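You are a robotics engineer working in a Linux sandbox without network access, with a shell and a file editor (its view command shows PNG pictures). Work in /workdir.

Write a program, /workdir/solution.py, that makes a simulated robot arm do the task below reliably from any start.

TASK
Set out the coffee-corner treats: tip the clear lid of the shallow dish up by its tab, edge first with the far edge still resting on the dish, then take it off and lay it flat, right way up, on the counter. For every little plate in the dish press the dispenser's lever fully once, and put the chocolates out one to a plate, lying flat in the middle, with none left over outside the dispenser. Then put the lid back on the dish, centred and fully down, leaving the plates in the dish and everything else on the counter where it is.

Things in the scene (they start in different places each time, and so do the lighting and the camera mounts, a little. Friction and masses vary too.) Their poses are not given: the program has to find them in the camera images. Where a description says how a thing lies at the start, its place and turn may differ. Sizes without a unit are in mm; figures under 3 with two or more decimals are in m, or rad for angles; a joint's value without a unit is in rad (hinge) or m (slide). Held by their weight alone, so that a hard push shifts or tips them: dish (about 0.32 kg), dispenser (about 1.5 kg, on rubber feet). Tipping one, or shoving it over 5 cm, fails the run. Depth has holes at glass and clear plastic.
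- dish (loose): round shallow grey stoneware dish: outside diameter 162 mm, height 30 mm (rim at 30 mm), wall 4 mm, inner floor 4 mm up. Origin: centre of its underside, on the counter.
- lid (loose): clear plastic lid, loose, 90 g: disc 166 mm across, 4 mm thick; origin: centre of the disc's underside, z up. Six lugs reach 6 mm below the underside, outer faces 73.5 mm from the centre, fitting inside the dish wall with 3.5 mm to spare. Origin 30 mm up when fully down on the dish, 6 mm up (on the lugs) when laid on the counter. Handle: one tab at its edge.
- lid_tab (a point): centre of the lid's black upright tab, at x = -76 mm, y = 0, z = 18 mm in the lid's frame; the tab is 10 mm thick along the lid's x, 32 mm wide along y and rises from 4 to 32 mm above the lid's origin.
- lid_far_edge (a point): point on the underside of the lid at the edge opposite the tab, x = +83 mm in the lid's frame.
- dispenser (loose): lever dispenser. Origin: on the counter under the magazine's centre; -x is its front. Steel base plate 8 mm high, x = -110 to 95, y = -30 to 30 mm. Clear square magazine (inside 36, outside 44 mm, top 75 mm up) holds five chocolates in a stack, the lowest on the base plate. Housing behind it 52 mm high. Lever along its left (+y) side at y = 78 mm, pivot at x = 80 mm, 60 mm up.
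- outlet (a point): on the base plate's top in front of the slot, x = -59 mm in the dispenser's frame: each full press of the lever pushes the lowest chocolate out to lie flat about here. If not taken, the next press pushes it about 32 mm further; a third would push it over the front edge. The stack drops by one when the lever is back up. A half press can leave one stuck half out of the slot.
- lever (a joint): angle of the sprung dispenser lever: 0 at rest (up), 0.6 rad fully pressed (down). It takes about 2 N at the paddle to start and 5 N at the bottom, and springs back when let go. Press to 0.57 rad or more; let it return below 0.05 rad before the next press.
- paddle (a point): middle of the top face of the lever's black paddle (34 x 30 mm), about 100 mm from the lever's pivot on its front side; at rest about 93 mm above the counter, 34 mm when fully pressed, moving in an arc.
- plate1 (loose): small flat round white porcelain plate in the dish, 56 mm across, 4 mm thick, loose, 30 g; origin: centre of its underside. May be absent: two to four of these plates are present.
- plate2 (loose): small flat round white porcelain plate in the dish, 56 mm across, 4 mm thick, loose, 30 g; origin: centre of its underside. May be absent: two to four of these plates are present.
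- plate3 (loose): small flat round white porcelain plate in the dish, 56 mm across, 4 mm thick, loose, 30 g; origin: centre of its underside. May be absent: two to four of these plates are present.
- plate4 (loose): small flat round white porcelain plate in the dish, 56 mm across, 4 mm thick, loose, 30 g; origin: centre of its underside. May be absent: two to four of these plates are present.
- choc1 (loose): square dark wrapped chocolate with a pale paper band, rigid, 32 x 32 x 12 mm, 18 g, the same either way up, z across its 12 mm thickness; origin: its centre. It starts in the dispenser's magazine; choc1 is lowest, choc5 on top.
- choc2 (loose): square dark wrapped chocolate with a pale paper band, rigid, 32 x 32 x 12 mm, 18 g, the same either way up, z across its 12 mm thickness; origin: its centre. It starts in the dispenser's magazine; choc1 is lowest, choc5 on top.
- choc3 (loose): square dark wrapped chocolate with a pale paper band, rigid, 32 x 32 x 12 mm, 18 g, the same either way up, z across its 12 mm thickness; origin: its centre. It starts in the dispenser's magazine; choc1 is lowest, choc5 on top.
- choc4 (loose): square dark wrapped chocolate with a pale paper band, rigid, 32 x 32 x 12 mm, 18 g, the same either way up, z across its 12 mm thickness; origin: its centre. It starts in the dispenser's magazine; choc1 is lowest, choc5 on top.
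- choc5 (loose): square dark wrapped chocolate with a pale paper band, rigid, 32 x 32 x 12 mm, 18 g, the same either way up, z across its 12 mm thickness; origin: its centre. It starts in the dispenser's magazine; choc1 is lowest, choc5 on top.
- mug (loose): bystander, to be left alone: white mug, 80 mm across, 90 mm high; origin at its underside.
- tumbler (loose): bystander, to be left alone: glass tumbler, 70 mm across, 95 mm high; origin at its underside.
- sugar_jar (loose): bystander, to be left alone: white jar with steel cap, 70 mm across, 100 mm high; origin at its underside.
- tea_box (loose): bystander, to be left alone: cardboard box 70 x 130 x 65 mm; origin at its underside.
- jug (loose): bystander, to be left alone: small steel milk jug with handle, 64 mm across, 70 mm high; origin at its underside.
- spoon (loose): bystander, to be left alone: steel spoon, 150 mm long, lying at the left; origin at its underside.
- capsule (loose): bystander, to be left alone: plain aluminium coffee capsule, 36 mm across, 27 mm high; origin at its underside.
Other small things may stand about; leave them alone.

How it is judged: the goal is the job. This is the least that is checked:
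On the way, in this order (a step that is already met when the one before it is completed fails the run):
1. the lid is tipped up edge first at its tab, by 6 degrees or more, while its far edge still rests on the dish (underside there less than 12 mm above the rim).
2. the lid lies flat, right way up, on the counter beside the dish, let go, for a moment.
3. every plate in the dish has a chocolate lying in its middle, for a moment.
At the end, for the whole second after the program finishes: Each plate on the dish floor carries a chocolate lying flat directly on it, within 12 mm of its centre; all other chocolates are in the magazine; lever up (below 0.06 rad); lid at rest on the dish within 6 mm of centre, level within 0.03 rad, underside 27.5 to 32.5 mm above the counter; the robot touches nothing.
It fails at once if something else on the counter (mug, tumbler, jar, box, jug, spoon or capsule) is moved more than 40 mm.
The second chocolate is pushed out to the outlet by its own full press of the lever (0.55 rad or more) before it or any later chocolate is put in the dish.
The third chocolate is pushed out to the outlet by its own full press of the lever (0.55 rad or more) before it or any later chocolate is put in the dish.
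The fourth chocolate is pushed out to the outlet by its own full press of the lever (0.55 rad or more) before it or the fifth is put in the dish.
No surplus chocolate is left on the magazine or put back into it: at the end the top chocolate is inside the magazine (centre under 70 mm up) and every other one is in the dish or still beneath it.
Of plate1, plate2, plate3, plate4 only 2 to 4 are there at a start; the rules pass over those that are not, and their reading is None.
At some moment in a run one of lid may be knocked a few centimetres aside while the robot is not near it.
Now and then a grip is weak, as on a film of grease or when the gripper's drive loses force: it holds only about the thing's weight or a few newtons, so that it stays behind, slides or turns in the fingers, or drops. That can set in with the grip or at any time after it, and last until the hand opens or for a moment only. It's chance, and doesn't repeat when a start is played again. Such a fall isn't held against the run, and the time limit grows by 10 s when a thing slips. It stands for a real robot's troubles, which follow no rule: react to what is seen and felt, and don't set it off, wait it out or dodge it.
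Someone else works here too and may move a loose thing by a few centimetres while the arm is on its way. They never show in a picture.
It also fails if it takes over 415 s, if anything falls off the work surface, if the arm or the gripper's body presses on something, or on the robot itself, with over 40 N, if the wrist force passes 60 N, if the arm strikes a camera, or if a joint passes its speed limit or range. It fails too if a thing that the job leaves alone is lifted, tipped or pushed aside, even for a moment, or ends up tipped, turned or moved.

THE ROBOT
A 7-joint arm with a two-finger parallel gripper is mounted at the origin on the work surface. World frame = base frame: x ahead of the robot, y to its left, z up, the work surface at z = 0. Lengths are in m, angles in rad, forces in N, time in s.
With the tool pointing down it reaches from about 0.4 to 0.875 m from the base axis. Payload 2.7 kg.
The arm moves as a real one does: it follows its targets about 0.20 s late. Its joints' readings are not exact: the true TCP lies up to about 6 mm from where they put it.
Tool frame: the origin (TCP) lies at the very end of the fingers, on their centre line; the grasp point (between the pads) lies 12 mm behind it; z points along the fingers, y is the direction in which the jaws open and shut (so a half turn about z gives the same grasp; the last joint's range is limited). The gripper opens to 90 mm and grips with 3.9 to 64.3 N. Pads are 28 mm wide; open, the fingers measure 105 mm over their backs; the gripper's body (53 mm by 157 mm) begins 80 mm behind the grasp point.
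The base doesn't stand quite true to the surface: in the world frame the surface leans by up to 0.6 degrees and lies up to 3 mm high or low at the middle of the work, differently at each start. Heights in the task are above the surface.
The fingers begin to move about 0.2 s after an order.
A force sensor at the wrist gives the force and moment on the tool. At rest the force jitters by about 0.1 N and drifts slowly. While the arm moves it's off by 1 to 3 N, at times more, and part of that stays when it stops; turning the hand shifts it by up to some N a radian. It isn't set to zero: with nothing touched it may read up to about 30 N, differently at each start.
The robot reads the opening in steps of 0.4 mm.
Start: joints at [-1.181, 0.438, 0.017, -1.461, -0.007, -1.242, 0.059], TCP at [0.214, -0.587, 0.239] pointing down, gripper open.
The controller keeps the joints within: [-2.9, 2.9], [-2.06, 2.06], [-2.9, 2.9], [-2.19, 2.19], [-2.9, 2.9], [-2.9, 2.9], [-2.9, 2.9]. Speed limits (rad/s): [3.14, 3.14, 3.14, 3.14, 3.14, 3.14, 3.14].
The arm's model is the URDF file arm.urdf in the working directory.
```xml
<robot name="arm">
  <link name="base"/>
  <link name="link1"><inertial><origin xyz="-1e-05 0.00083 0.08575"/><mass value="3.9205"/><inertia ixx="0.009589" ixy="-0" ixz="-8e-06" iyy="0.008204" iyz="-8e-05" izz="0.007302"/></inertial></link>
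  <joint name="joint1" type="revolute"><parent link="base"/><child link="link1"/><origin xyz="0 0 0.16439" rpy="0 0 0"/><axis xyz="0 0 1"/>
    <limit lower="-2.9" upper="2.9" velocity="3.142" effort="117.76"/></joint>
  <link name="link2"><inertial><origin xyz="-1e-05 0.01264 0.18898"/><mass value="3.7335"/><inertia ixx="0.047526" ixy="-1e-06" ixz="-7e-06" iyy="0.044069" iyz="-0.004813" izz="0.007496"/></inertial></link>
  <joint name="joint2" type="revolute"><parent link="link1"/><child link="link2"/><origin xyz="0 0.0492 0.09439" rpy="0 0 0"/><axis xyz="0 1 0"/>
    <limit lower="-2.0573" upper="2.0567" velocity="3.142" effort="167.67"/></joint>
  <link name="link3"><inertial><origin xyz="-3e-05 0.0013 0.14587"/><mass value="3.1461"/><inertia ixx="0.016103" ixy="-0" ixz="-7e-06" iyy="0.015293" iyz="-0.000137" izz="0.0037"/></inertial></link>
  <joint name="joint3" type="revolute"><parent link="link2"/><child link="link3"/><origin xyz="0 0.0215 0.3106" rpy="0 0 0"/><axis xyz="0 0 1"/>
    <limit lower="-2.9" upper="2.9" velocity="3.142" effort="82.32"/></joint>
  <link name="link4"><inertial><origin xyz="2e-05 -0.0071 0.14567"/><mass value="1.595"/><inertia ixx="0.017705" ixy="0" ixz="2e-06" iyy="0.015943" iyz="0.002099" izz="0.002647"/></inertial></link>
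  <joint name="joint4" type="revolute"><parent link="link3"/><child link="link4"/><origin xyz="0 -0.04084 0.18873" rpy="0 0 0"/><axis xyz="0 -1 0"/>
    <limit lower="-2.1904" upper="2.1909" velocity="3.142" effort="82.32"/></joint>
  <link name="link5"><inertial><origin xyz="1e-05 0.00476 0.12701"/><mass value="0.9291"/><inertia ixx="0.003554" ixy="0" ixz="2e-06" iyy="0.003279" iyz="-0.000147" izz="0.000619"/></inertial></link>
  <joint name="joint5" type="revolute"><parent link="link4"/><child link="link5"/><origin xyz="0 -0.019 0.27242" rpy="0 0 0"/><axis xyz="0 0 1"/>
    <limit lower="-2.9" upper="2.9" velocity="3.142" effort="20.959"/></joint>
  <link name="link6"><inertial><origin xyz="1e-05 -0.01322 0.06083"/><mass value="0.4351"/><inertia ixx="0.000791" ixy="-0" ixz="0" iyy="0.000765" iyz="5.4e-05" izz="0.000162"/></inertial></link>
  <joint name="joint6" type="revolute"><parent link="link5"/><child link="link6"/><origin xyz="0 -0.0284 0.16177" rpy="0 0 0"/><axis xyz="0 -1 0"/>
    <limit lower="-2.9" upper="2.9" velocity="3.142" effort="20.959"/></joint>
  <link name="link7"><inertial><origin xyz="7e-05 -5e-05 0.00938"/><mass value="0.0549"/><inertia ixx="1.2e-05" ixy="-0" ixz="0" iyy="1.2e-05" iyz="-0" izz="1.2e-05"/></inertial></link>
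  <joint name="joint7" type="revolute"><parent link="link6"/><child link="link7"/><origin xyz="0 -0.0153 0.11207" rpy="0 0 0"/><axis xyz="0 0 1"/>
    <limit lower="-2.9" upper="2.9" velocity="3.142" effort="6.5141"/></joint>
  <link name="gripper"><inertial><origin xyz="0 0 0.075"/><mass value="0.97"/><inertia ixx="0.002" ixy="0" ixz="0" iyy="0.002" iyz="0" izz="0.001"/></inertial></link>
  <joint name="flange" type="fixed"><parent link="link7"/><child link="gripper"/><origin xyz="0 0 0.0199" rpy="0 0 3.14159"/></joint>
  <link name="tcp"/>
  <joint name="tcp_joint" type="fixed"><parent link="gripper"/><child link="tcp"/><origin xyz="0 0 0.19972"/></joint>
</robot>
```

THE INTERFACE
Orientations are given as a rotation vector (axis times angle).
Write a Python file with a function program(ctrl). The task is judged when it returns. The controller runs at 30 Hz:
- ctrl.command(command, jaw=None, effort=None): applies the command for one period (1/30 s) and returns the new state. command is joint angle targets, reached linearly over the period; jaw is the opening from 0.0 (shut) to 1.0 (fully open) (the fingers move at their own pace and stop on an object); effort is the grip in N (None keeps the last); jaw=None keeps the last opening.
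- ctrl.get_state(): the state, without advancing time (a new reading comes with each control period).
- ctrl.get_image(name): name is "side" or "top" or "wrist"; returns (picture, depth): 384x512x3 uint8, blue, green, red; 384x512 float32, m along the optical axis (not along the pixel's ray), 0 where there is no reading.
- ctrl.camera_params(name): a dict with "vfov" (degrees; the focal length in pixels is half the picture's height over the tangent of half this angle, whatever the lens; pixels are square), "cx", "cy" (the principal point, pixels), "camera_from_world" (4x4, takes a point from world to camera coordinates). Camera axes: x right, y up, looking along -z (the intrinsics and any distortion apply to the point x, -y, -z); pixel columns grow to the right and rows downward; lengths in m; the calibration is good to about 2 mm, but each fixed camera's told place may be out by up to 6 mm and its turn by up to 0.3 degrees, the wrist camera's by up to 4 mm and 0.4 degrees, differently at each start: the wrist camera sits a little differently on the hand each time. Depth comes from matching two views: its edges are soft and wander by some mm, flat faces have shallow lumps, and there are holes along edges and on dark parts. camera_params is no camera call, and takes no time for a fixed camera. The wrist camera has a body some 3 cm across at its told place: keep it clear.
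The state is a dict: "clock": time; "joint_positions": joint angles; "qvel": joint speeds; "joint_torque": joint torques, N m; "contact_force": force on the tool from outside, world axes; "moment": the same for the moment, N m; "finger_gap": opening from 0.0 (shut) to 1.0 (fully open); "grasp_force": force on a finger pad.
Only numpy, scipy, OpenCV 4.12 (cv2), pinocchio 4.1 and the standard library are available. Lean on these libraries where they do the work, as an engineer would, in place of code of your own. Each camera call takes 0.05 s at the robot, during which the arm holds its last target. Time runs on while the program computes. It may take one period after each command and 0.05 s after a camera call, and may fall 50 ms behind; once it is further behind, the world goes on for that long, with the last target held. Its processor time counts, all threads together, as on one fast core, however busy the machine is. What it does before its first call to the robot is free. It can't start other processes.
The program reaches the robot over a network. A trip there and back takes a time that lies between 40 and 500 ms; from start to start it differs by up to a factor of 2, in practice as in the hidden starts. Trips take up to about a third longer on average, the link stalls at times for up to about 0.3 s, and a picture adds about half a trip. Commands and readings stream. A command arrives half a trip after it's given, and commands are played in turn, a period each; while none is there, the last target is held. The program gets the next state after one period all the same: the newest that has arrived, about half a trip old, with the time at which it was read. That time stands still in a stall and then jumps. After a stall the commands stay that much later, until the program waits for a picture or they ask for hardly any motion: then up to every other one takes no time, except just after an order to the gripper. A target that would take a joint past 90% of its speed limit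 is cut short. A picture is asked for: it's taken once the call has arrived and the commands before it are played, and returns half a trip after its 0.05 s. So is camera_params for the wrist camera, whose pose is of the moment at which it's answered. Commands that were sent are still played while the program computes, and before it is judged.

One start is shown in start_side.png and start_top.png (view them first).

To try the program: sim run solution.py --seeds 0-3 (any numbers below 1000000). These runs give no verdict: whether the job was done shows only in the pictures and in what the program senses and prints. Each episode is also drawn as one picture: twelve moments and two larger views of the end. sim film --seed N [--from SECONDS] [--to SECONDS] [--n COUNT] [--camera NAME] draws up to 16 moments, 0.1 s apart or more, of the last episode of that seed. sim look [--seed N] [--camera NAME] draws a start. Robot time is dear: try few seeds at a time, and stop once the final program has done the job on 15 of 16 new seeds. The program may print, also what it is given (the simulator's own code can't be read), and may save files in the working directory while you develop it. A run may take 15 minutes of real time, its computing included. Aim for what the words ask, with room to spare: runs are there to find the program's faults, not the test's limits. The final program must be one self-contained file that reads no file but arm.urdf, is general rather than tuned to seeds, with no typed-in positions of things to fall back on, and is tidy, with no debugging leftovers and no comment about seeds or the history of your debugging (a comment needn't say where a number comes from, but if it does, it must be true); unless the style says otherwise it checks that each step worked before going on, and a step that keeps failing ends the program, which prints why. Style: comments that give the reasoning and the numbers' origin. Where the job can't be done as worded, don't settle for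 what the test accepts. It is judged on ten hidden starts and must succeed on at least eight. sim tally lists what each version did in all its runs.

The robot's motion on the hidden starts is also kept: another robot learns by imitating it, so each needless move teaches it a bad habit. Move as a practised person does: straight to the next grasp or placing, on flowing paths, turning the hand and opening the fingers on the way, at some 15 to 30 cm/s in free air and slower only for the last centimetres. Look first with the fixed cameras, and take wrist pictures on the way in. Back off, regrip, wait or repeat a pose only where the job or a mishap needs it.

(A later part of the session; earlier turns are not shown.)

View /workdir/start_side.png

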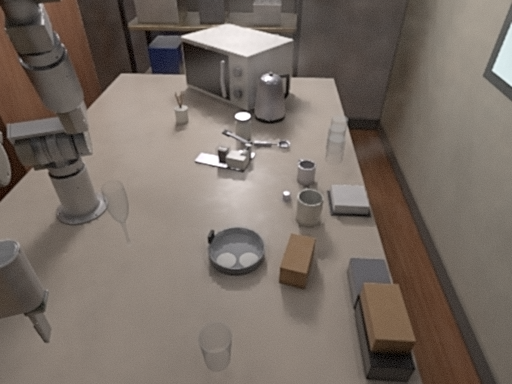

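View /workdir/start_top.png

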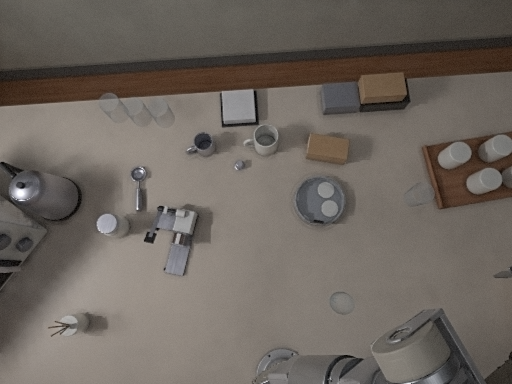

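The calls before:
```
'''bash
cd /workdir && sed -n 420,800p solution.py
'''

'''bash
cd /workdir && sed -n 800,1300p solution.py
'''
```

```text
        plane = np.array([0, 0, np.percentile(p[:, 2], 35)])
        for band in (0.006, 0.003, 0.002, 0.002):
            on = np.abs(p[:, 2] - A @ plane) < band
            plane = np.linalg.lstsq(A[on], p[on, 2], rcond=None)[0]
        return plane

    def ground(self, p):
        return self.plane[0] * p[..., 0] + self.plane[1] * p[..., 1] + self.plane[2]

    def level(self, xy, height=0.0, yaw=0.0):
        """A frame parallel to the counter, at a height above it."""
        xy = np.asarray(xy)
        return frame(xy[0], xy[1], self.ground(xy) + height, self.plane[1], -self.plane[0], yaw)

    def height_of(self, p):
        return p[..., 2] - self.ground(p)

    def sample(self, image, xy, height):
        """The image's values where the points xy, at a height, would show; 0 outside it."""
        on_plane = np.array([[1, 0, 0], [0, 1, 0], self.plane + [0, 0, height], [0, 0, 1]])
        uv = cv2.perspectiveTransform(np.ascontiguousarray(xy, np.float32),
                                      self.camera.K @ inv(self.T)[:3] @ on_plane)
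        return cv2.remap(image.astype(np.float32), uv, None, cv2.INTER_LINEAR)

    def rays(self, mask):
        return self.camera.rays[mask] @ self.T[:3, :3].T


# -------------------------------------------------------------------------------- perception

def outline_radius(T, origin, rays, thickness):
    """How far from its axis rays pass a disc that reaches from frame T up by thickness."""
    o, d = apply(inv(T), origin), rays @ T[:3, :3]
    return np.min([np.linalg.norm(o[:2] + d[:, :2] * (z - o[2]) / d[:, 2:], axis=1)
                   for z in (0, thickness)], axis=0)


def lid_outline(view, T, band):
    """Rays through the edge of the hole that the lid, about at T, leaves in the depth."""
    below = view.solid & (view.height_of(T[:3, 3]) + 0.01 > view.height)
    rays = view.rays((view.glass & grow(below, 1)) | (below & grow(view.glass, 1)))
    rays = rays[np.abs(outline_radius(T, view.T[:3, 3], rays, LID_THICK) - LID_HOLE_R) < band]
    return rays[::max(1, len(rays) // 300)]


def find_lid_centre(view, near, reach):
    """Rough centre of the round hole that the clear lid leaves in the depth, or None."""
    grid = Grid(near, reach + 0.1, 0.004)
    kernel = ring(0, 0.075, grid.cell, 0.105) - ring(0.092, 0.105, grid.cell)
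    centre, score = grid.peak(correlate(view.sample(view.glass, grid.xy, 0.02), kernel))
    return centre if score > 0.45 else None


def find_lid(view, centre):
    """The lid's frame from its outline and its tab; None unless the whole tab shows."""
    # The tab is the darkest thing near the edge that stands higher than a chocolate.
    mask = view.solid & (view.height > 0.025) & (view.height < 0.11) & (view.brightness < 0.7)
    mask &= grow(view.glass, 12)
    points, darkness = view.points[mask], 0.7 - view.brightness[mask]
    on_edge = np.abs(apart(points, centre) + TAB_X) < 0.022
    points, darkness = points[on_edge], darkness[on_edge]
    if len(points) < 4:
        return None
    some = points[::max(1, len(points) // 60)]
    tab = some[np.argmax((apart(some[:, None], points) < 0.012) @ darkness ** 2)]
    points = points[apart(points, tab) < 0.034]
    z = np.percentile(points[:, 2], 85) - TAB_TOP
    level = pose_of(view.level(centre))[3:5]
    pose = np.r_[centre, z, level, np.arctan2(*(centre - points[:, :2].mean(axis=0))[::-1])]
    pixel = view.T[2, 3] / view.camera.K[0, 0]
    for band in (0.020, 0.006):
        rays = lid_outline(view, frame(*pose), band)
        local = apply(inv(frame(*pose)), points)
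        on_top = local[:, 2] > np.percentile(local[:, 2], 85) - 3 * pixel
        top = points[on_top].mean(axis=0)
        if len(rays) < 60:
            return None

        def misfit(p):
            T = frame(*p)
            return np.r_[outline_radius(T, view.T[:3, 3], rays, LID_THICK) - LID_HOLE_R,
                         3 * (apply(T, [TAB_X, 0, TAB_TOP]) - top), 0.01 * (p[3:5] - level)]
        pose = least_squares(misfit, pose, loss="soft_l1", f_scale=pixel, max_nfev=15).x
    print("DBG tab", np.round(1e3 * np.r_[np.ptp(local[on_top, 1]), apply(frame(*pose), [TAB_X, 0, TAB_TOP]) - top, pixel], 1), np.round(np.degrees(pose[3:5] - level), 1), on_top.sum()) if DEBUG else None
    if (abs(np.ptp(local[on_top, 1]) - TAB_WIDTH) > 0.002 + 2.5 * pixel
            or np.linalg.norm(apply(frame(*pose), [TAB_X, 0, TAB_TOP]) - top) > 0.002 + 2 * pixel):
        return None
    if np.linalg.norm(pose[3:5] - level) < 30 * pixel:      # within the fit's noise: it lies level
        pose[2:5] = view.ground(pose) + view.height_of(top) - TAB_TOP, *level
        pose[:2] = least_squares(lambda xy: misfit(np.r_[xy, pose[2:]]), pose[:2],
                                 loss="soft_l1", f_scale=pixel).x
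    return frame(*pose)


def find_held_lid(view, grasp):
    """The lid's frame in the hand, where it can only slide and roll between the pads.

    The tab's top, which shows between the fingers, gives height and roll; the outline the rest.
    """
    x, y, z = view.in_hand.reshape(-1, 3).T
    tab = (np.abs(y) < 0.0025) & (np.abs(x) < 0.035) & (z > 0) & (z < 0.04)
    middle = np.percentile(x[tab], 95) - TAB_WIDTH / 2 if tab.any() else 0
    top = tab & (np.abs(x - middle) < 0.011)
    if top.sum() < 25:
        raise Mishap("the tab doesn't show between the fingers")
    slope, height = least_squares(lambda v: v[0] * (x[top] - middle) + v[1] - z[top], [0, np.median(z[top])],
                                  loss="soft_l1", f_scale=0.0007).x
    roll = -np.arctan(slope) if abs(slope) > 0.035 else 0.0       # less is within the depth's noise
    T = frame(middle, 0, height, tilt_y=roll) @ frame(yaw=yaw_of(grasp)) @ frame(-TAB_X, 0, -TAB_TOP)
    for band in (0.015, 0.005):
        rays = lid_outline(view, view.hand @ T, band)
        if len(rays) < 60:
            raise Mishap("the lid isn't where it was in the fingers")

        def misfit(p):      # the radius is left free to absorb small errors of distance
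            return outline_radius(view.hand @ T @ frame(*p[:2]), view.T[:3, 3], rays, LID_THICK) - p[2]
        fit = least_squares(misfit, [0, 0, LID_HOLE_R], loss="soft_l1", f_scale=0.0007).x
        T = T @ frame(*fit[:2])
    if abs(fit[2] - LID_HOLE_R) > 0.003:
        raise Mishap("the lid hangs askew in the fingers")
    return T


def find_dish(view, near):
    """The dish's centre from the colour step at its edge, which shows through the lid; or None."""
    grid = Grid(near, 0.17, 0.002)
    blueness = np.clip(view.blueness, 0, 0.1) * ~view.own
    kernel = ring(0.068, DISH_R, grid.cell, 0.094) - ring(DISH_R, 0.094, grid.cell)
    match = correlate(view.sample(blueness, grid.xy, DISH_RIM), kernel)
    centre, score = grid.peak(match * (apart(grid.xy, near) < 0.08))
    angle = np.linspace(0, 2 * np.pi, 120, endpoint=False)
    out = np.c_[np.cos(angle), np.sin(angle)]
    radii = DISH_R + np.arange(-0.008, 0.012, 0.00025)
    spokes = centre + out[:, None] * radii[:, None]
    profile = view.sample(view.blueness, spokes, DISH_RIM)
    seen = view.sample(~view.own, spokes, DISH_RIM).min(axis=1) > 0.99
    slope = -np.gradient(cv2.GaussianBlur(profile, (25, 1), 4), axis=1)
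    seen &= profile[:, :20].mean(axis=1) - profile[:, -20:].mean(axis=1) > 0.03
    if score < 0.02 or seen.sum() < 30:
        return None
    edge = spokes[np.arange(len(out)), slope.argmax(axis=1)][seen]
    rays = np.c_[edge, view.ground(edge) + DISH_RIM] - view.T[:3, 3]

    def misfit(xy):     # its edges are rounded: pictures fit a cylinder from 4 to 28 mm up best
        return outline_radius(view.level(xy, 0.004), view.T[:3, 3], rays, 0.024) - DISH_R
    fit = least_squares(misfit, centre, loss="cauchy", f_scale=0.0007)
    return fit.x if np.median(np.abs(fit.fun)) < 0.0015 else None


def find_plates(view, dish):
    """Centres of the discs that stand 4 mm proud of the open dish's floor, served or not."""
    grid = Grid(dish, 0.09, 0.001)
    above = np.clip((view.height - (DISH_FLOOR + PLATE_TOP) / 2) / 0.0015, -1, 1) * view.solid
    above = view.sample(above, grid.xy, PLATE_TOP) * (apart(grid.xy, dish) < DISH_INNER_R - 0.003)
    inside = correlate(above, ring(0, PLATE_R - 0.002, grid.cell))
    edge = correlate(above, ring(PLATE_R - 0.005, PLATE_R, grid.cell, PLATE_R + 0.003)
                     - 0.5 * ring(PLATE_R, PLATE_R + 0.003, grid.cell))
    score, plates = np.where(inside > 0.6, edge, 0), []
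    while True:
        centre, best = grid.peak(score)
        if best < 0.6:
            return plates
        plates.append(centre)
        score[apart(grid.xy, centre) < 1.8 * PLATE_R] = 0


Chocolate = namedtuple("Chocolate", "frame height flat")    # frame: centre, z across its thickness


def find_chocolates(view, dispenser, near, reach):
    """Chocolates outside the magazine: low brownish patches, each grown into its flat face."""
    brown = view.solid & (view.redness > -0.005) & (view.height > 0.008) & (view.height < 0.045)
    brown = shrink(grow(brown, 1), 3)
    _, labels, stats, _ = cv2.connectedComponentsWithStats(brown.astype(np.uint8))
    found = []
    for i in 1 + np.argsort(-stats[1:, cv2.CC_STAT_AREA]):
        u, v, w, h, area = stats[i]
        crop = np.s_[max(v - 45, 0):v + h + 45, max(u - 45, 0):u + w + 45]
        patch = (labels[crop] == i) & view.solid[crop]
        if patch.sum() < 12:
            continue
        p = view.points[crop][patch]
        middle = np.median(p, axis=0)
        if (apart(middle, near) > reach or apart(p, middle).max() > 0.05
                or np.abs(apply(inv(dispenser), middle)[:2]).max() < 0.022
                or any(apart(middle, c.frame[:3, 3]) < 0.018 for c in found)):
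            continue
        # First take the face for level, then for sloping as the patch does.
        top = p[p[:, 2] > np.percentile(p[:, 2], 75) - 0.003].mean(axis=0)
        chocolate = (fit_chocolate(view, crop, frame(*top))
                     or fit_chocolate(view, crop, plane_through(p, p[:, :2].mean(axis=0))))
        if chocolate and all(apart(chocolate.frame[:3, 3], c.frame[:3, 3]) > 0.015 for c in found):
            found.append(chocolate)
    return found


def plane_through(points, xy, yaw=0.0):
    """The frame at xy on the plane that fits the points best."""
    a, b, c = np.linalg.lstsq(np.c_[points[:, :2] - xy, np.ones(len(points))], points[:, 2], rcond=None)[0]
    tilt = np.array([b, -a]) * np.arctan(np.hypot(a, b)) / max(np.hypot(a, b), 1e-9)
    return frame(*xy, c, *tilt, yaw)


def fit_chocolate(view, crop, T):
    """The chocolate whose upper face passes about through frame T, or None if no such face is there."""
    points, solid = view.points[crop], view.solid[crop]
    for _ in range(5):
        local = apply(inv(T), points)
        face = solid & (np.abs(local[..., 2]) < 0.003) & (apart(local, [0, 0]) < 0.026)
        face = grow(shrink(grow(face, 1), 3), 2) & face         # without thin bits, such as a wall's
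        if face.sum() < 60:
            return None
        core = shrink(grow(face, 1), 4) & face                  # the soft edges would bend the plane
        xy, size, angle = cv2.minAreaRect(local[face][:, :2].astype(np.float32))
        if size[0] > size[1]:
            size, angle = size[::-1], angle + 90
        T = T @ plane_through(local[core if core.sum() > 30 else face], xy, np.radians(angle))
    # Bits of a box or a wooden tray are brown too, but don't stand free like this.
    local = apply(inv(T), points[solid])
    around = np.abs(box_distance(local[:, :2], np.array(size) / 2) - 0.005) < 0.003
    stands_free = (around & (local[:, 2] < -0.004)).sum() >= 0.6 * around.sum()
    on_edge = abs(size[0] - CHOC_THICK) < 0.005
    print("DBG size", np.round(np.array(size) * 1e3, 1), np.round(np.percentile(view.redness[crop][face], 85), 3), np.round(1e3 * view.height_of(T[:3, 3]), 1), (around & (local[:, 2] < -0.004)).sum(), around.sum()) if DEBUG else None
    if (abs(size[1] - CHOC_SIDE) > 0.006 or not on_edge and abs(size[0] - CHOC_SIDE) > 0.007
            or not stands_free or T[2, 2] < 0.4 or np.percentile(view.redness[crop][face], 85) < 0.008):
        return None
    T = T @ (frame(z=-CHOC_SIDE / 2, tilt_y=np.pi / 2) if on_edge else frame(z=-CHOC_THICK / 2))
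    height = view.height_of(T[:3, 3])
    return Chocolate(T, height, T[2, 2] > np.cos(0.1)) if height > chocolate_underside(T) - 0.003 else None


def chocolate_underside(T):
    """How far a chocolate's lowest corner lies below its centre."""
    return np.abs(T[2, :3]) @ [CHOC_SIDE / 2, CHOC_SIDE / 2, CHOC_THICK / 2]


def find_held_chocolate(view, grasp):
    """The chocolate's frame in the hand, where it can only slide and turn between the pads."""
    p = view.in_hand.reshape(-1, 3)
    p = p[(np.abs(p[:, 1]) < 0.008) & (np.abs(p[:, 0]) < 0.035) & (np.abs(p[:, 2]) < 0.035)][::2, [0, 2]]
    if len(p) < 40:
        raise Mishap("no chocolate shows between the fingers")
    eye = view.camera.mount[[0, 2], 3]

    def misfit(v):      # on the rectangle's outline, and on the side of it that faces the camera
        c, s = np.cos(v[2]), np.sin(v[2])
        R, half = np.array([[c, s], [-s, c]]), np.array([CHOC_SIDE, CHOC_THICK]) / 2
        nearer = p + 0.003 * (eye - p) / np.linalg.norm(eye - p, axis=1)[:, None]
        return np.r_[box_distance((p - v[:2]) @ R, half),
                     np.minimum(box_distance((nearer - v[:2]) @ R, half), 0)]
    fits = [least_squares(misfit, np.r_[grasp[[0, 2], 3], np.arctan2(grasp[0, 2], grasp[2, 2]) + turn],
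                          loss="cauchy", f_scale=0.001, max_nfev=12) for turn in (0, -0.8, 0.8)]
    x, z, angle = min(fits, key=lambda fit: fit.cost).x
    return frame(x, 0, z, tilt_y=wrap(angle, np.pi))


def dispenser_heights(xy):
    """The dispenser seen from above. The side plate and housing were measured in wrist pictures."""
    x, y = xy[..., 0], xy[..., 1]

    def box(x0, x1, y0, y1):
        return (x > x0) & (x < x1) & (y > y0) & (y < y1)
    lever = PIVOT_Z + PADDLE_RISE + (PIVOT_X - x) * np.tan(LEVER_SWING)
    return np.select([box(-0.031, 0.002, 0.063, 0.093), box(0, 0.088, 0.073, 0.083),
                      box(-0.022, 0.022, -0.022, 0.022) | box(0.068, 0.095, 0, 0.09),
                      box(0.022, 0.094, -0.028, 0.028),
                      box(-0.110, 0.095, -0.03, 0.03) | box(0.022, 0.095, 0, 0.1),
                      box(-0.125, 0.11, -0.045, 0.115)], [lever, lever, np.nan, 0.052, BASE_TOP, 0], np.nan)


def find_dispenser(view, near, reach, yaws, cell):
    """The dispenser's frame by matching four bands of height: counter, base, housing, lever."""
    def bands(h):
        return np.array([h < 0.004, (h > 0.004) & (h < 0.014), (h > 0.045) & (h < 0.059),
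                         (h > 0.066) & (h < 0.105)], np.float32)
    grid, patch = Grid(near, reach + 0.14, cell), Grid([0, 0], 0.14, cell)
    heights = np.full((grid.size, grid.size), np.nan, np.float32)
    heights[grid.index(view.points[view.solid])] = view.height[view.solid]
    shape, span = [fft.next_fast_len(grid.size, True)] * 2, grid.size - patch.size + 1
    image, best = fft.rfft2(bands(heights), shape), (0, None)
    for yaw in yaws:
        template = bands(dispenser_heights(patch.xy @ frame(yaw=yaw)[:2, :2]))
        template = fft.rfft2(template / template.sum(axis=(1, 2), keepdims=True), shape)
        score = fft.irfft2((image * template.conj()).sum(axis=0), shape)[:span, :span]
        i, j = np.unravel_index(np.argmax(score), score.shape)
        if score[i, j] > best[0]:
            best = score[i, j], view.level(grid.xy[i + patch.size // 2, j + patch.size // 2], 0, yaw)
    return best[1] if best[0] > 1.9 else None       # each band that matches fully scores 1


def find_paddle(view, dispenser):
    """Middle of the paddle's top in the dispenser's frame, or None unless the lever is up."""
    p = apply(inv(dispenser), view.points[view.solid & (view.height > 0.083) & (view.height < 0.103)])
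    centre = PADDLE[:2]
    for _ in range(6):
        on = box_distance(p[:, :2] - centre, [0.0165, 0.015]) < 0.002
        if on.sum() < 200:
            return None
        centre = p[on, :2].mean(axis=0)
    sag = np.median(PADDLE[2] - (p[on, 0] - PADDLE[0]) * np.tan(LEVER_SWING) - p[on, 2])
    hidden = view.sample(view.own, Grid(apply(dispenser, np.r_[centre, 0]), 0.018, 0.003).xy, PADDLE[2]).mean()
    return centre if sag < 0.004 and hidden < 0.03 else None        # 0.05 rad would be a sag of 5 mm


def count_stack(view, dispenser):
    """Chocolates in the magazine, from the top one's height; None if it doesn't show."""
    p = apply(inv(dispenser), view.points[view.solid & (view.height > 0.004) & (view.height < 0.073)])
    z = p[np.abs(p[:, :2]).max(axis=1) < 0.014, 2]
    return round((np.median(z) - BASE_TOP) / CHOC_THICK) if len(z) > 30 else None


def hand_room(view, goal, dispenser, ignore=None):
    """A function giving the room round the hand, for a frame and an opening near the point goal.

    goal's z is its height above the counter. A chocolate at frame `ignore` doesn't count.
    """
    p = view.points[::2, ::2][(view.solid & (view.height > goal[2] + 0.001))[::2, ::2]]
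    if goal[2] < LUG + LID_THICK:       # holes in the depth may be the lid, lying on the counter
        rays, eye = view.rays(view.glass)[::3], view.T[:3, 3]
        p = np.r_[p, eye + rays * (view.ground(goal) + LUG + LID_THICK - eye[2]) / rays[:, 2:]]
    p = p[apart(p, goal) < 0.1]
    if ignore is not None:
        outside = np.abs(apply(inv(ignore), p)) - [CHOC_SIDE / 2, CHOC_SIDE / 2, CHOC_THICK / 2]
        p = p[outside.max(axis=1) > 0.006]
    magazine = Grid([0, 0], 0.022, 0.002).xy.reshape(-1, 2)         # clear, so it has no depth
    p = np.r_[p, apply(dispenser, np.c_[magazine, np.full(len(magazine), 0.075)])]

    def room_at(T, opening):
        local = np.abs(apply(inv(T), p))
        fingers = box_distance(local[:, :2] - [0, (opening + FINGER_THICK) / 2], [PAD_HALF, FINGER_THICK / 2])
        body = box_distance(local[local[:, 2] > BODY_RISE, :2], BODY_HALF)
        return np.partition(np.r_[fingers, body], 2)[2]     # two stray readings don't make an obstacle
    return room_at


def choose_parking(view, lid_at_start, lid, turns, dish, dispenser, spoilt):
    """A patch of bare counter for the lid, from the top camera's view of the start.

    Returns its centre and by which of the turns to turn the lid so that the tab is in reach there.
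    """
    here = lid[:2, 3]
    grid = Grid(here, 0.5, 0.005)
    height = cv2.medianBlur(np.where(view.solid, view.height, 0).astype(np.float32), 3)
    # This camera's depth has lumps of 6 mm, so low things count only if their colour differs too.
    things = (np.abs(height) > 0.010) | (height > 0.003) & (np.abs(view.blueness) > 0.04) | view.glass
    things[things] = outline_radius(lid_at_start, view.T[:3, 3], view.rays(things), 0) > LID_R + 0.015

    def room(*layers):
        taken = sum(view.sample(mask & things, grid.xy, z) for mask, z in layers) > 0.3
        taken |= view.sample(np.ones_like(height), grid.xy, 0) < 1
        return grid.cell * cv2.distanceTransform((~taken).astype(np.uint8), cv2.DIST_L2, 5)
    glass = [(view.glass, z) for z in (0, 0.07, 0.14, 0.2)]         # its height is unknown
    tall = [(height > z - 0.02, z) for z in (0.05, 0.09)]
    floor_room = room((things, 0), *glass[:2], *tall) - LID_R
    air_room = room(*glass[:2], *tall) - LID_R
    body_room = room(*glass, tall[1]) - np.hypot(*BODY_HALF)

    # Near the dish and on the way to the dispenser; carried low, and best not over anything at all.
    distance = apart(grid.xy, dish)
    cost = distance + 0.3 * apart(grid.xy, dispenser[:3, 3])
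    for s in np.linspace(0.1, 0.9, 9):
        on_way = grid.index(here + s * (grid.xy - here))
        cost += 0.3 * np.maximum(-floor_room[on_way], 0)
        cost[air_room[on_way] < min(0.012, air_room[grid.index(here)] - 0.005)] = np.inf
    for place in spoilt:
        cost[apart(grid.xy, place) < LID_R] = np.inf
    # It may get knocked some 5 cm, so it is best that far from everything and from the reach's limit.
    options = []
    for turn in turns:
        tab = grid.xy + TAB_X * (lid @ frame(yaw=turn))[:2, 0]
        radius = apart(tab, [0, 0])
        margin = np.minimum.reduce([floor_room, distance - LID_R - DISH_R, body_room[grid.index(tab)]])
        total = cost + 10 * np.maximum(0.06 - margin, 0) + 3 * np.maximum(0.48 - radius, 0) + 0.01 * abs(turn)
        centre, merit = grid.peak(np.where((margin > 0.015) & (radius > 0.44) & (radius < 0.8), -total, -np.inf))
        options.append((merit, centre, turn))
    merit, centre, turn = max(options, key=lambda option: option[0])
    if not np.isfinite(merit):
        raise Failure("there is no free place for the lid")
    return centre, turn
```

```text

# --------------------------------------------------------------------------------------- job

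class Job:
    def __init__(self, ctrl):
        self.arm = Arm(ctrl)
        self.wrist = WristCamera(ctrl, self.arm)
        self.overview = Camera(ctrl, "top").look()
        self.view = self.overview           # always the latest view: it supplies the counter's plane
        middle, reach = np.array([0.55, 0.0]), 0.55         # covers the arm's working range
        self.dish = find_lid_centre(self.view, middle, reach)
        self.dispenser = find_dispenser(self.view, middle, reach, np.radians(np.arange(-180, 180, 10)), 0.006)
        if self.dish is None or self.dispenser is None:
            raise Failure("the top camera doesn't show both the lid and the dispenser")
        self.lid = find_lid(self.view, self.dish)
        if self.lid is None:                # the tab is only 3 pixels thick here: leave it to the wrist camera
            self.lid = self.view.level(self.dish, DISH_RIM, np.arctan2(self.dish[1], self.dish[0]))
        self.lid_at_start, self.lid_seen_from = self.lid, None
        self.held = None                    # frame, in the hand, of what the fingers hold
        self.tipped, self.yaw_on_dish, self.spoilt = False, None, []
        self.plates, self.served, self.dispensed = 0, 0, 0
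        self.last_seen = None               # where to start looking for a stray chocolate
        self.overtravel = 0.0018            # the arm gives about this much under 10 N on the lever

    def run(self):
        self.retry("taking the lid off", self.uncover)
        self.serve()
        self.retry("putting the lid back", self.cover)
        self.say(f"done: {self.plates} chocolates served and the lid back on")

    def say(self, text):
        print(f"{self.arm.state['clock']:6.1f} s  {text}")

    def retry(self, what, step):
        for _ in range(TRIES):
            try:
                return step()
            except Mishap as mishap:
                self.say(f"{what}: {mishap}")
                reason = mishap
        raise Failure(f"{what} failed {TRIES} times; the last time, {reason}")

    def look(self, within=0.004):
        self.view = self.wrist.look(within)
        return self.view

    def go(self, T, opening=None):
        """Travel to frame T: up out of whatever the fingers are in, across, and down if T is low."""
        here, jaw = self.arm.target, [] if opening is None else [opening]
        far = apart(here[:3, 3], T[:3, 3]) > 0.07
        safe = self.view.ground(here[:3, 3]) + CRUISE if far else min(T[2, 3], here[2, 3] + 0.045)
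        legs = [(raised(here, safe - here[2, 3]), FAST)] if here[2, 3] < safe - 0.01 else []
        low = CRUISE - self.view.height_of(T[:3, 3])
        if far and low > 0.01:
            way = (here[:2, 3] - T[:2, 3]) / apart(here[:3, 3], T[:3, 3])
            legs.append((frame(*(low * way), low) @ T, FAST, *jaw))
        self.arm.move(*legs, (T, FAST, *jaw))

    def viewpoint(self, xy, height, yaw, back):
        """A hand frame that stops short of xy, so that the fingers hide nothing there."""
        T = self.view.level(xy, height, yaw) @ frame(-back)
        T[:2, 3] *= max(1, 0.42 / apart(T[:3, 3], [0, 0]))      # the arm folds little further
        return T

    def see_dish(self):
        dish = find_dish(self.view, self.dish)
        if dish is not None:
            self.dish = dish
        return dish is not None

    # The lid

    def uncover(self):
        self.put_down_lid()
        self.see_lid()
        self.see_dish()
        off_centre = apart(self.lid[:3, 3], self.dish)
        if self.tipped and not self.spoilt and self.lies_flat(self.lid) and off_centre > LID_R + DISH_R + 0.02:
            self.say("the lid fell flat beside the dish and can stay there")
            return
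        # The hand has to turn to the dispenser anyway, so it may do any part of that with the lid.
        turns = np.linspace(0, unwound(self.dispenser @ self.facing())[5] - unwound(self.tab_grasp())[5], 5)
        parking, turn = choose_parking(self.overview, self.lid_at_start, self.lid, turns, self.dish,
                                       self.dispenser, self.spoilt)
        self.take_lid()
        if not self.tipped or off_centre < 0.01:
            self.yaw_on_dish = yaw_of(self.lid)
            self.tip_lid()
        self.bring_lid(parking, turn)
        self.lower_lid(parking, LUG)
        lid = find_lid(self.look(), parking)        # between the open fingers, before the hand leaves
        if lid is None or not self.lies_flat(lid):
            self.see_lid()
            if not self.lies_flat(self.lid):
                self.spoilt.append(parking)
                raise Mishap("the lid doesn't lie flat there")
        self.say("the lid lies on the counter")

    def cover(self):
        self.put_down_lid()
        self.see_lid()
        if self.lid_is_seated():
            return
        self.take_lid()
        # Back the way it was, where the fingers had room beside the dish, as far as joint 7 allows.
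        bearing = np.arctan2(self.dish[1], self.dish[0])
        yaw = self.arm.pose[5] + wrap(self.yaw_on_dish - yaw_of(self.lid))
        self.bring_lid(self.dish, np.clip(yaw, bearing - 2.3, bearing + 2.3) - self.arm.pose[5])
        if self.see_dish() and apart(self.dish, self.lid[:3, 3]) > 0.02:    # it was moved: aim from nearer
            self.bring_lid(self.dish, 0.0)
            self.see_dish()
        self.lower_lid(self.dish, DISH_RIM)
        self.see_lid()
        if not self.lid_is_seated():
            raise Mishap("the lid isn't down in the middle of the dish")

    def lies_flat(self, lid):
        self.say(f"DBG flat {np.degrees(np.arccos(lid[2, 2])):.1f} {1e3 * self.view.height_of(lid[:3, 3]):.1f}")
        return lid[2, 2] > np.cos(0.05) and abs(self.view.height_of(lid[:3, 3]) - LUG) < 0.004

    def lid_is_seated(self):
        if apart(self.lid[:3, 3], self.dish) > 0.05 or not self.see_dish():
            return False
        off, height = apart(self.lid[:3, 3], self.dish), self.view.height_of(self.lid[:3, 3])
        self.say(f"the lid is {1e3 * off:.1f} mm off centre and {1e3 * height:.1f} mm up")
        # A lug can only be on the rim if the lid is 3.5 mm off centre; it then tilts it by 0.04 rad.
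        return off < 0.004 and abs(height - DISH_RIM) < 0.002 and self.lid[2, 2] > np.cos(0.03)

    def tab_grasp(self):
        """Jaws across the tab's thickness, so that the pads' faces bear the lid's overhang."""
        return self.arm.easiest(self.lid @ frame(TAB_X, 0, LID_THICK + TIP_CLEAR, yaw=np.pi / 2))

    def see_lid(self):
        """Look at the lid from just short of its tab; from further off if the tab doesn't show."""
        if np.array_equal(self.arm.pose, self.lid_seen_from):
            return
        for higher, back in ((0.0, 0.04), (0.04, 0.10), (0.14, 0.05)):
            grasp = self.tab_grasp()
            height = max(self.view.height_of(grasp[:3, 3]) + 0.065, 0.10) + higher
            self.go(self.viewpoint(grasp[:2, 3], height, yaw_of(grasp), back), TAB_OPENING)
            centre = find_lid_centre(self.look(), self.lid[:3, 3], 0.12 + higher)
            if centre is None:
                continue
            lid = find_lid(self.view, centre)
            if lid is not None:
                self.lid, self.lid_seen_from = lid, self.arm.pose
                self.say(f"DBG lid {np.round(pose_of(lid) * [1e3, 1e3, 1e3, 57.3, 57.3, 57.3], 1)}")
                return
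            self.lid = frame(*(centre - self.lid[:2, 3])) @ self.lid
        raise Mishap("the lid and its tab don't show in the wrist camera")

    def take_lid(self):
        grasp = self.tab_grasp()
        self.arm.move((grasp @ frame(z=0.045), FAST, TAB_OPENING), (grasp @ frame(z=0.008), NEAR), (grasp, SLOW),
                      guard=15)
        self.arm.grip(TAB_THICK, LID_GRIP)
        self.held = inv(grasp) @ self.lid       # the pads square the lid to the hand, should that lean

    def carry_lid(self, *legs):
        """Move the held lid through legs given as its own frames, keeping track of where it is."""
        try:
            self.arm.move(*[(T @ inv(self.held), speed) for T, speed in legs])
        finally:
            T = self.arm.target @ self.held
            self.lid = self.view.level(T[:2, 3], LUG, yaw_of(T))

    def see_held_lid(self, within=0.004):
        self.look(within)
        self.arm.check_load()
        new = find_held_lid(self.view, self.held)
        self.say(f"DBG held {np.round(pose_of(inv(self.held) @ new) * [1e3, 1e3, 1e3, 57.3, 57.3, 57.3], 1)}")
        self.held = new

    def tip_lid(self):
        """Swing the lid up about the farthest point of the rim that it rests on."""
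        angle = np.linspace(0, 2 * np.pi, 180)
        rim = np.c_[self.dish + DISH_R * np.c_[np.cos(angle), np.sin(angle)], np.full(180, self.lid[2, 3])]
        rim = apply(inv(self.lid), rim)
        hinge = self.lid @ frame(np.max(rim[apart(rim, [0, 0]) < LID_R + 0.002, 0], initial=0))
        # The hand leads the swing by a thirtieth, which keeps the far edge down on the rim
        # whatever small angle the pads gave the lid as they closed.
        swing = [hinge @ frame(tilt_y=a) @ inv(hinge) @ self.lid @ frame(TAB_X, tilt_y=a / 30) @ frame(-TAB_X)
                 for a in np.linspace(0, TIP_ANGLE, 5)[1:]]
        self.carry_lid(*[(T, SLOW) for T in swing])
        self.see_held_lid()
        lid = self.view.hand @ self.held
        tilt = -np.arcsin(lid[2, 0])
        edge = self.view.height_of(apply(lid, [LID_R, 0, 0])) - DISH_RIM
        self.say(f"the lid is tipped by {np.degrees(tilt):.1f} degrees, far edge {1e3 * edge:+.1f} mm from the rim")
        slid = apply(self.held, [TAB_X, 0, TAB_TOP])[2] < 0.016        # 25 mm of it were gripped
        if tilt < np.radians(8) or edge > 0.007 or slid:
            raise Mishap("it shifted in the fingers as it was tipped")
        self.tipped = True

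    def bring_lid(self, xy, turn):
        """Lift the lid clear, levelling it, and carry it to above xy, turning it about its centre."""
        lid = self.arm.target @ self.held
        start, yaw, legs = lid[:2, 3], yaw_of(lid), []
        if lid[2, 0] > 0.03:        # the far edge is the higher: levelling it first would press it down
            lid = raised(lid, 0.03)
            legs.append((lid, NEAR))
        height = max(LID_CRUISE, self.view.height_of(apply(lid, [TAB_X, 0, 0])))
        legs.append((self.view.level(start, height, yaw), NEAR))
        legs += [(self.view.level(start + s * (xy - start), height + s * (LID_CRUISE - height), yaw + s * turn), 0.22)
                 for s in (0.25, 0.5, 0.75, 1.0)]
        self.carry_lid(*legs)
        self.see_held_lid(0.002)

    def lower_lid(self, xy, height):
        """Set the lid down level and let go."""
        goal = self.view.level(xy, height, yaw_of(self.lid))
        self.carry_lid((raised(goal, 0.025), NEAR), (raised(goal, 0.012), NEAR / 2), (goal, SLOW))
        self.arm.hold(0.1)
        self.arm.release(TAB_OPENING)
        self.lid = goal

    def put_down_lid(self):
        """After a mishap that left the lid in the fingers: lower the tab and let go, to grip afresh."""
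        if self.arm.load:
            self.arm.load = None
            over_dish = apart(self.lid[:3, 3], self.dish) < LID_R + DISH_R
            centred = apart(self.lid[:3, 3], self.dish) < 0.007
            self.lower_lid(self.dish if centred else self.lid[:2, 3], (DISH_RIM if over_dish else LUG) + 0.003)

    # The dispenser

    def facing(self):
        """The hand's turn at the dispenser: jaws across it, joint 7 near the middle of its range."""
        return frame(yaw=0 if self.dispenser[:2, 0] @ self.dispenser[:2, 3] > 0 else np.pi)

    def dispense(self):
        """One full press of the lever; returns the chocolate that it pushed out."""
        turn = self.facing()
        hand = self.dispenser @ frame(*PADDLE) @ turn
        self.go(self.viewpoint(hand[:2, 3], CRUISE + 0.005, yaw_of(hand), 0.035), 0.0)
        yaws = yaw_of(self.dispenser) + np.radians(np.arange(-24, 25, 3))
        dispenser = find_dispenser(self.look(), self.dispenser[:3, 3], 0.08, yaws, 0.003)
        if dispenser is None:
            raise Mishap("the dispenser doesn't show in the wrist camera")
        self.say(f"DBG dispenser {np.round(pose_of(dispenser) * [1e3, 1e3, 1e3, 57.3, 57.3, 57.3], 1)}")
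        self.dispenser = dispenser
        if self.at_outlet():
            raise Mishap("a chocolate is out already")
        paddle = find_paddle(self.view, dispenser)
        if paddle is None:
            raise Mishap("the paddle doesn't show whole and up")
        self.press(dispenser @ frame(*(paddle - PADDLE[:2])), turn)
        # Up until the lever is back, then round the magazine to above the outlet.
        self.arm.move((dispenser @ frame(PRESS_X, PADDLE[1], 0.112) @ turn, NEAR),
                      (dispenser @ frame(OUTLET_X, 0.03, 0.107) @ turn, FAST, CHOC_OPENING),
                      (dispenser @ frame(OUTLET_X, 0, 0.095) @ turn, FAST))
        self.look()
        chocolate = self.at_outlet()
        if not chocolate:
            raise Mishap("no chocolate lies at the outlet")
        return chocolate

    def at_outlet(self):
        """The chocolate that is right out of the slot, if any; keeps count of those that have left."""
        self.last_seen = apply(self.dispenser, [OUTLET_X, 0, 0])
        out = [c for c in find_chocolates(self.view, self.dispenser, self.last_seen, 0.07)
               if np.abs(apply(inv(self.dispenser), c.frame[:3, 3])[:2]).max() > 0.038]
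        left = count_stack(self.view, self.dispenser)
        self.say(f"DBG left {left} out {[np.round(1e3 * apply(inv(self.dispenser), c.frame[:3, 3]), 1) for c in out]}")
        gone = max(self.served + len(out), 0 if left is None else STACK - left)
        if gone > self.served and not out:
            self.dispensed = gone
            raise Mishap("a chocolate has left the magazine but isn't at the outlet")
        self.dispensed = gone
        return out[0] if out else None

    def press(self, dispenser, turn):
        """Push the paddle down with the shut fingertips until the lever's stop is felt."""
        # The pressed paddle slopes down to the front, so it is the fingertips' rear edge that bears.
        stop = (PIVOT_Z + PADDLE_RISE / np.cos(LEVER_SWING)
                - (PIVOT_X - PRESS_X - PAD_HALF) * np.tan(LEVER_SWING))

        def at(z):
            return dispenser @ frame(PRESS_X, PADDLE[1], z) @ turn
        rest = self.arm.lift
        self.arm.move((at(0.112), FAST), (at(stop + 0.008), 0.09), (at(stop - self.overtravel), SLOW), guard=25)
        for _ in range(4):
            for _ in range(round(0.8 / PERIOD)):        # the arm's lag and a trip, with time to spare
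                self.arm.step(self.arm.pose)
                resisted = self.arm.lift - rest > 9         # the spring alone gives 6 to 7 N here
                if resisted and self.arm.actual[2, 3] - self.arm.pose[2] < 0.006:
                    self.say(f"DBG the lever is at its stop, with {self.arm.lift - rest:.1f} N")
                    return
            if resisted:
                raise Mishap("the lever is held up short of its stop")
            self.overtravel += 0.001
            self.arm.step(self.arm.pose - [0, 0, 0.001, 0, 0, 0])
        raise Failure("the lever's stop can't be felt")

    # The chocolates

    def serve(self):
        for _ in range(STACK + TRIES):
            self.retry("serving a chocolate", self.serve_one)
            # Each placing is checked at the next visit to the dish, the last one on the way out.
            if self.served >= self.plates > 0 and not self.see_plates()[0]:
                if self.dispensed > self.served:
                    raise Failure("more chocolates are out than there are plates")
                return
        raise Failure("the chocolates won't stay on their plates")

    def serve_one(self):
        if not self.arm.load:
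            chocolate = self.seek() if self.dispensed > self.served else self.dispense()
            if chocolate is None:
                return
            self.pick(chocolate)
        try:
            self.place()
        except Mishap:
            self.last_seen = self.arm.held_until
            raise

    def seek(self):
        """Find a chocolate that is neither on a plate nor in the magazine; None if it fell on a plate."""
        outlet = apply(self.dispenser, [OUTLET_X, 0, 0])[:2]
        places = [self.last_seen[:2], self.dish, (self.dish + outlet) / 2, outlet]
        for height in (CRUISE, CRUISE + 0.12):
            for place in places:
                if apart(place, self.dish) < DISH_R:
                    strays = self.see_plates()[1]
                    if strays or self.served >= self.dispensed:
                        return strays[0] if strays else None
                else:
                    self.go(self.viewpoint(place, height, self.arm.pose[5], 0.03), CHOC_OPENING)
                    self.look()
                chocolate = self.stray_outside_dish()
                if chocolate and apart(chocolate.frame[:3, 3], self.arm.pose) > 0.1:    # too far to aim from
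                    self.go(self.viewpoint(chocolate.frame[:2, 3], CRUISE, self.arm.pose[5], 0.03), CHOC_OPENING)
                    self.look()
                    chocolate = self.stray_outside_dish()
                if chocolate:
                    return chocolate
        raise Failure("a dropped chocolate can't be found")

    def stray_outside_dish(self):
        self.see_dish()
        strays = [c for c in find_chocolates(self.view, self.dispenser, self.arm.pose, 0.3)
                  if apart(c.frame[:3, 3], self.dish) > DISH_R]
        return min(strays, key=lambda c: apart(c.frame[:3, 3], self.arm.pose), default=None)

    def pick(self, chocolate):
        """Grip a chocolate by two opposite edges, at its centre, so that it has no cause to turn."""
        T = chocolate.frame
        self.last_seen = T[:3, 3]
        self.say(f"DBG pick {np.round(pose_of(T) * [1e3, 1e3, 1e3, 57.3, 57.3, 57.3], 1)} {chocolate.height:.4f}")
        height = max(chocolate.height - chocolate_underside(T) + TIP_CLEAR, chocolate.height - 0.003)
        room_at = hand_room(self.view, np.r_[T[:2, 3], height], self.dispenser, T)
        options = []
        for axis, aside, opening in product((T[:3, 0], T[:3, 1]), (0, 0.005, -0.005, 0.01, -0.01),
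                                            (CHOC_OPENING, CHOC_SIDE + 0.011, CHOC_SIDE + 0.006)):
            grasp = self.arm.easiest(self.view.level(T[:2, 3], height, np.arctan2(axis[0], -axis[1])) @ frame(aside))
            room = min(room_at(grasp, opening), (opening - CHOC_SIDE) / 2, 0.006)
            turn = abs(wrap(yaw_of(grasp) - self.arm.pose[5]))
            merit = room - 0.03 * abs(axis[2]) - 0.002 * turn - 0.3 * abs(aside)
            options.append((merit, room, opening, grasp))
        _, room, opening, grasp = max(options, key=lambda option: option[0])
        self.descend(grasp, room, opening)
        self.arm.grip(CHOC_SIDE, CHOC_GRIP)
        self.held = inv(grasp) @ T

    def descend(self, T, room, *opening):
        """Come down on frame T from straight above; in a tight spot, slowly enough to feel a bump."""
        if room > 0.0005:
            legs = (raised(T, 0.009), NEAR), (T, SLOW)
        else:       # half a second at this speed adds 25 N at most
            legs = (raised(T, 0.03), SLOW), (T, 0.005)
        self.arm.move((raised(T, 0.055), 0.22, *opening), *legs, guard=15 if room > 0.0005 else 6)

    def see_plates(self):
        """Look into the dish; returns the plates not yet served and the chocolates out of place."""
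        for height in (CRUISE, CRUISE + 0.05):
            self.go(self.viewpoint(self.dish, height, self.arm.pose[5], 0.06))
            self.look()
            self.arm.check_load()
            plates = find_plates(self.view, self.dish) if self.see_dish() else []
            if len(plates) >= max(2, self.plates):
                break
        else:
            raise Failure("the dish and its plates don't show in the wrist camera")
        strays, bare = find_chocolates(self.view, self.dispenser, self.dish, DISH_R), []
        for plate in plates:
            on = [c for c in strays if c.flat and apart(c.frame[:3, 3], plate) < 0.008
                  and abs(c.height - PLATE_TOP - CHOC_THICK / 2) < 0.003]
            self.say(f"DBG plate {np.round(1e3 * (plate - self.dish))} {[np.round(1e3 * np.r_[c.frame[:2, 3] - plate, c.height], 1) for c in on]}")
            strays = [c for c in strays if not any(c is other for other in on)]
            bare += [] if on else [plate]
        self.plates, self.served = len(plates), len(plates) - len(bare)
        if strays:
            self.last_seen = self.dish
        return bare, strays

    def place(self):
        bare, strays = self.see_plates()
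        if not bare:
            raise Failure("there is a chocolate in the hand and no plate for it")
        held = find_held_chocolate(self.view, self.held)
        self.say(f"DBG held {np.round(1e3 * held[:3, 3], 1)} {np.degrees(pose_of(held)[4]):.1f}")
        # A plate with no stray on it, and far ones first, so as not to pass low over served ones.
        plate = max(bare, key=lambda p: min([apart(p, c.frame[:3, 3]) for c in strays] + [0.05])
                    + 0.01 * apart(p, self.arm.pose))
        # A tilted chocolate is set on its low edge and falls flat from there. It would stay upright
        # within 21 degrees of the vertical, so one that is held on edge is leaned over first.
        tilt = np.arctan2(held[0, 2], held[2, 2])
        lean = np.radians(35) if abs(tilt) > np.radians(55) else 0.0
        slope = wrap(tilt + lean, np.pi)
        fall = np.sign(slope) * (CHOC_SIDE * (1 - np.cos(slope)) + CHOC_THICK * abs(np.sin(slope))) / 2
        height = PLATE_TOP + chocolate_underside(frame(tilt_y=slope))
        room_at, options = hand_room(self.view, np.r_[plate, PLATE_TOP + TIP_CLEAR], self.dispenser), []
        for turn in np.radians(np.arange(-60, 61, 10)):
            upright = self.view.level(plate, height, self.arm.pose[5] + turn) @ frame(fall)
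            room = room_at(upright @ frame(-held[0, 3]), RELEASE_OPENING)
            options.append((min(room, 0.0025) - 0.002 * abs(turn), room, upright))
        _, room, upright = max(options, key=lambda option: option[0])
        self.say(f"DBG room {1e3 * room:.1f} turn {np.degrees(wrap(yaw_of(upright) - self.arm.pose[5])):.0f}")
        # Until they open, the fingers are 3.5 mm further from their surroundings.
        self.descend(upright @ frame(tilt_y=lean) @ frame(*-held[:3, 3]), room + 0.0035)
        self.arm.hold(0.1)
        self.arm.check_load()
        self.arm.release(RELEASE_OPENING)
        self.served, self.last_seen = self.served + 1, self.dish


def program(ctrl):
    try:
        Job(ctrl).run()
    except Failure as failure:
        print(f"Stopped: {failure}.")
```

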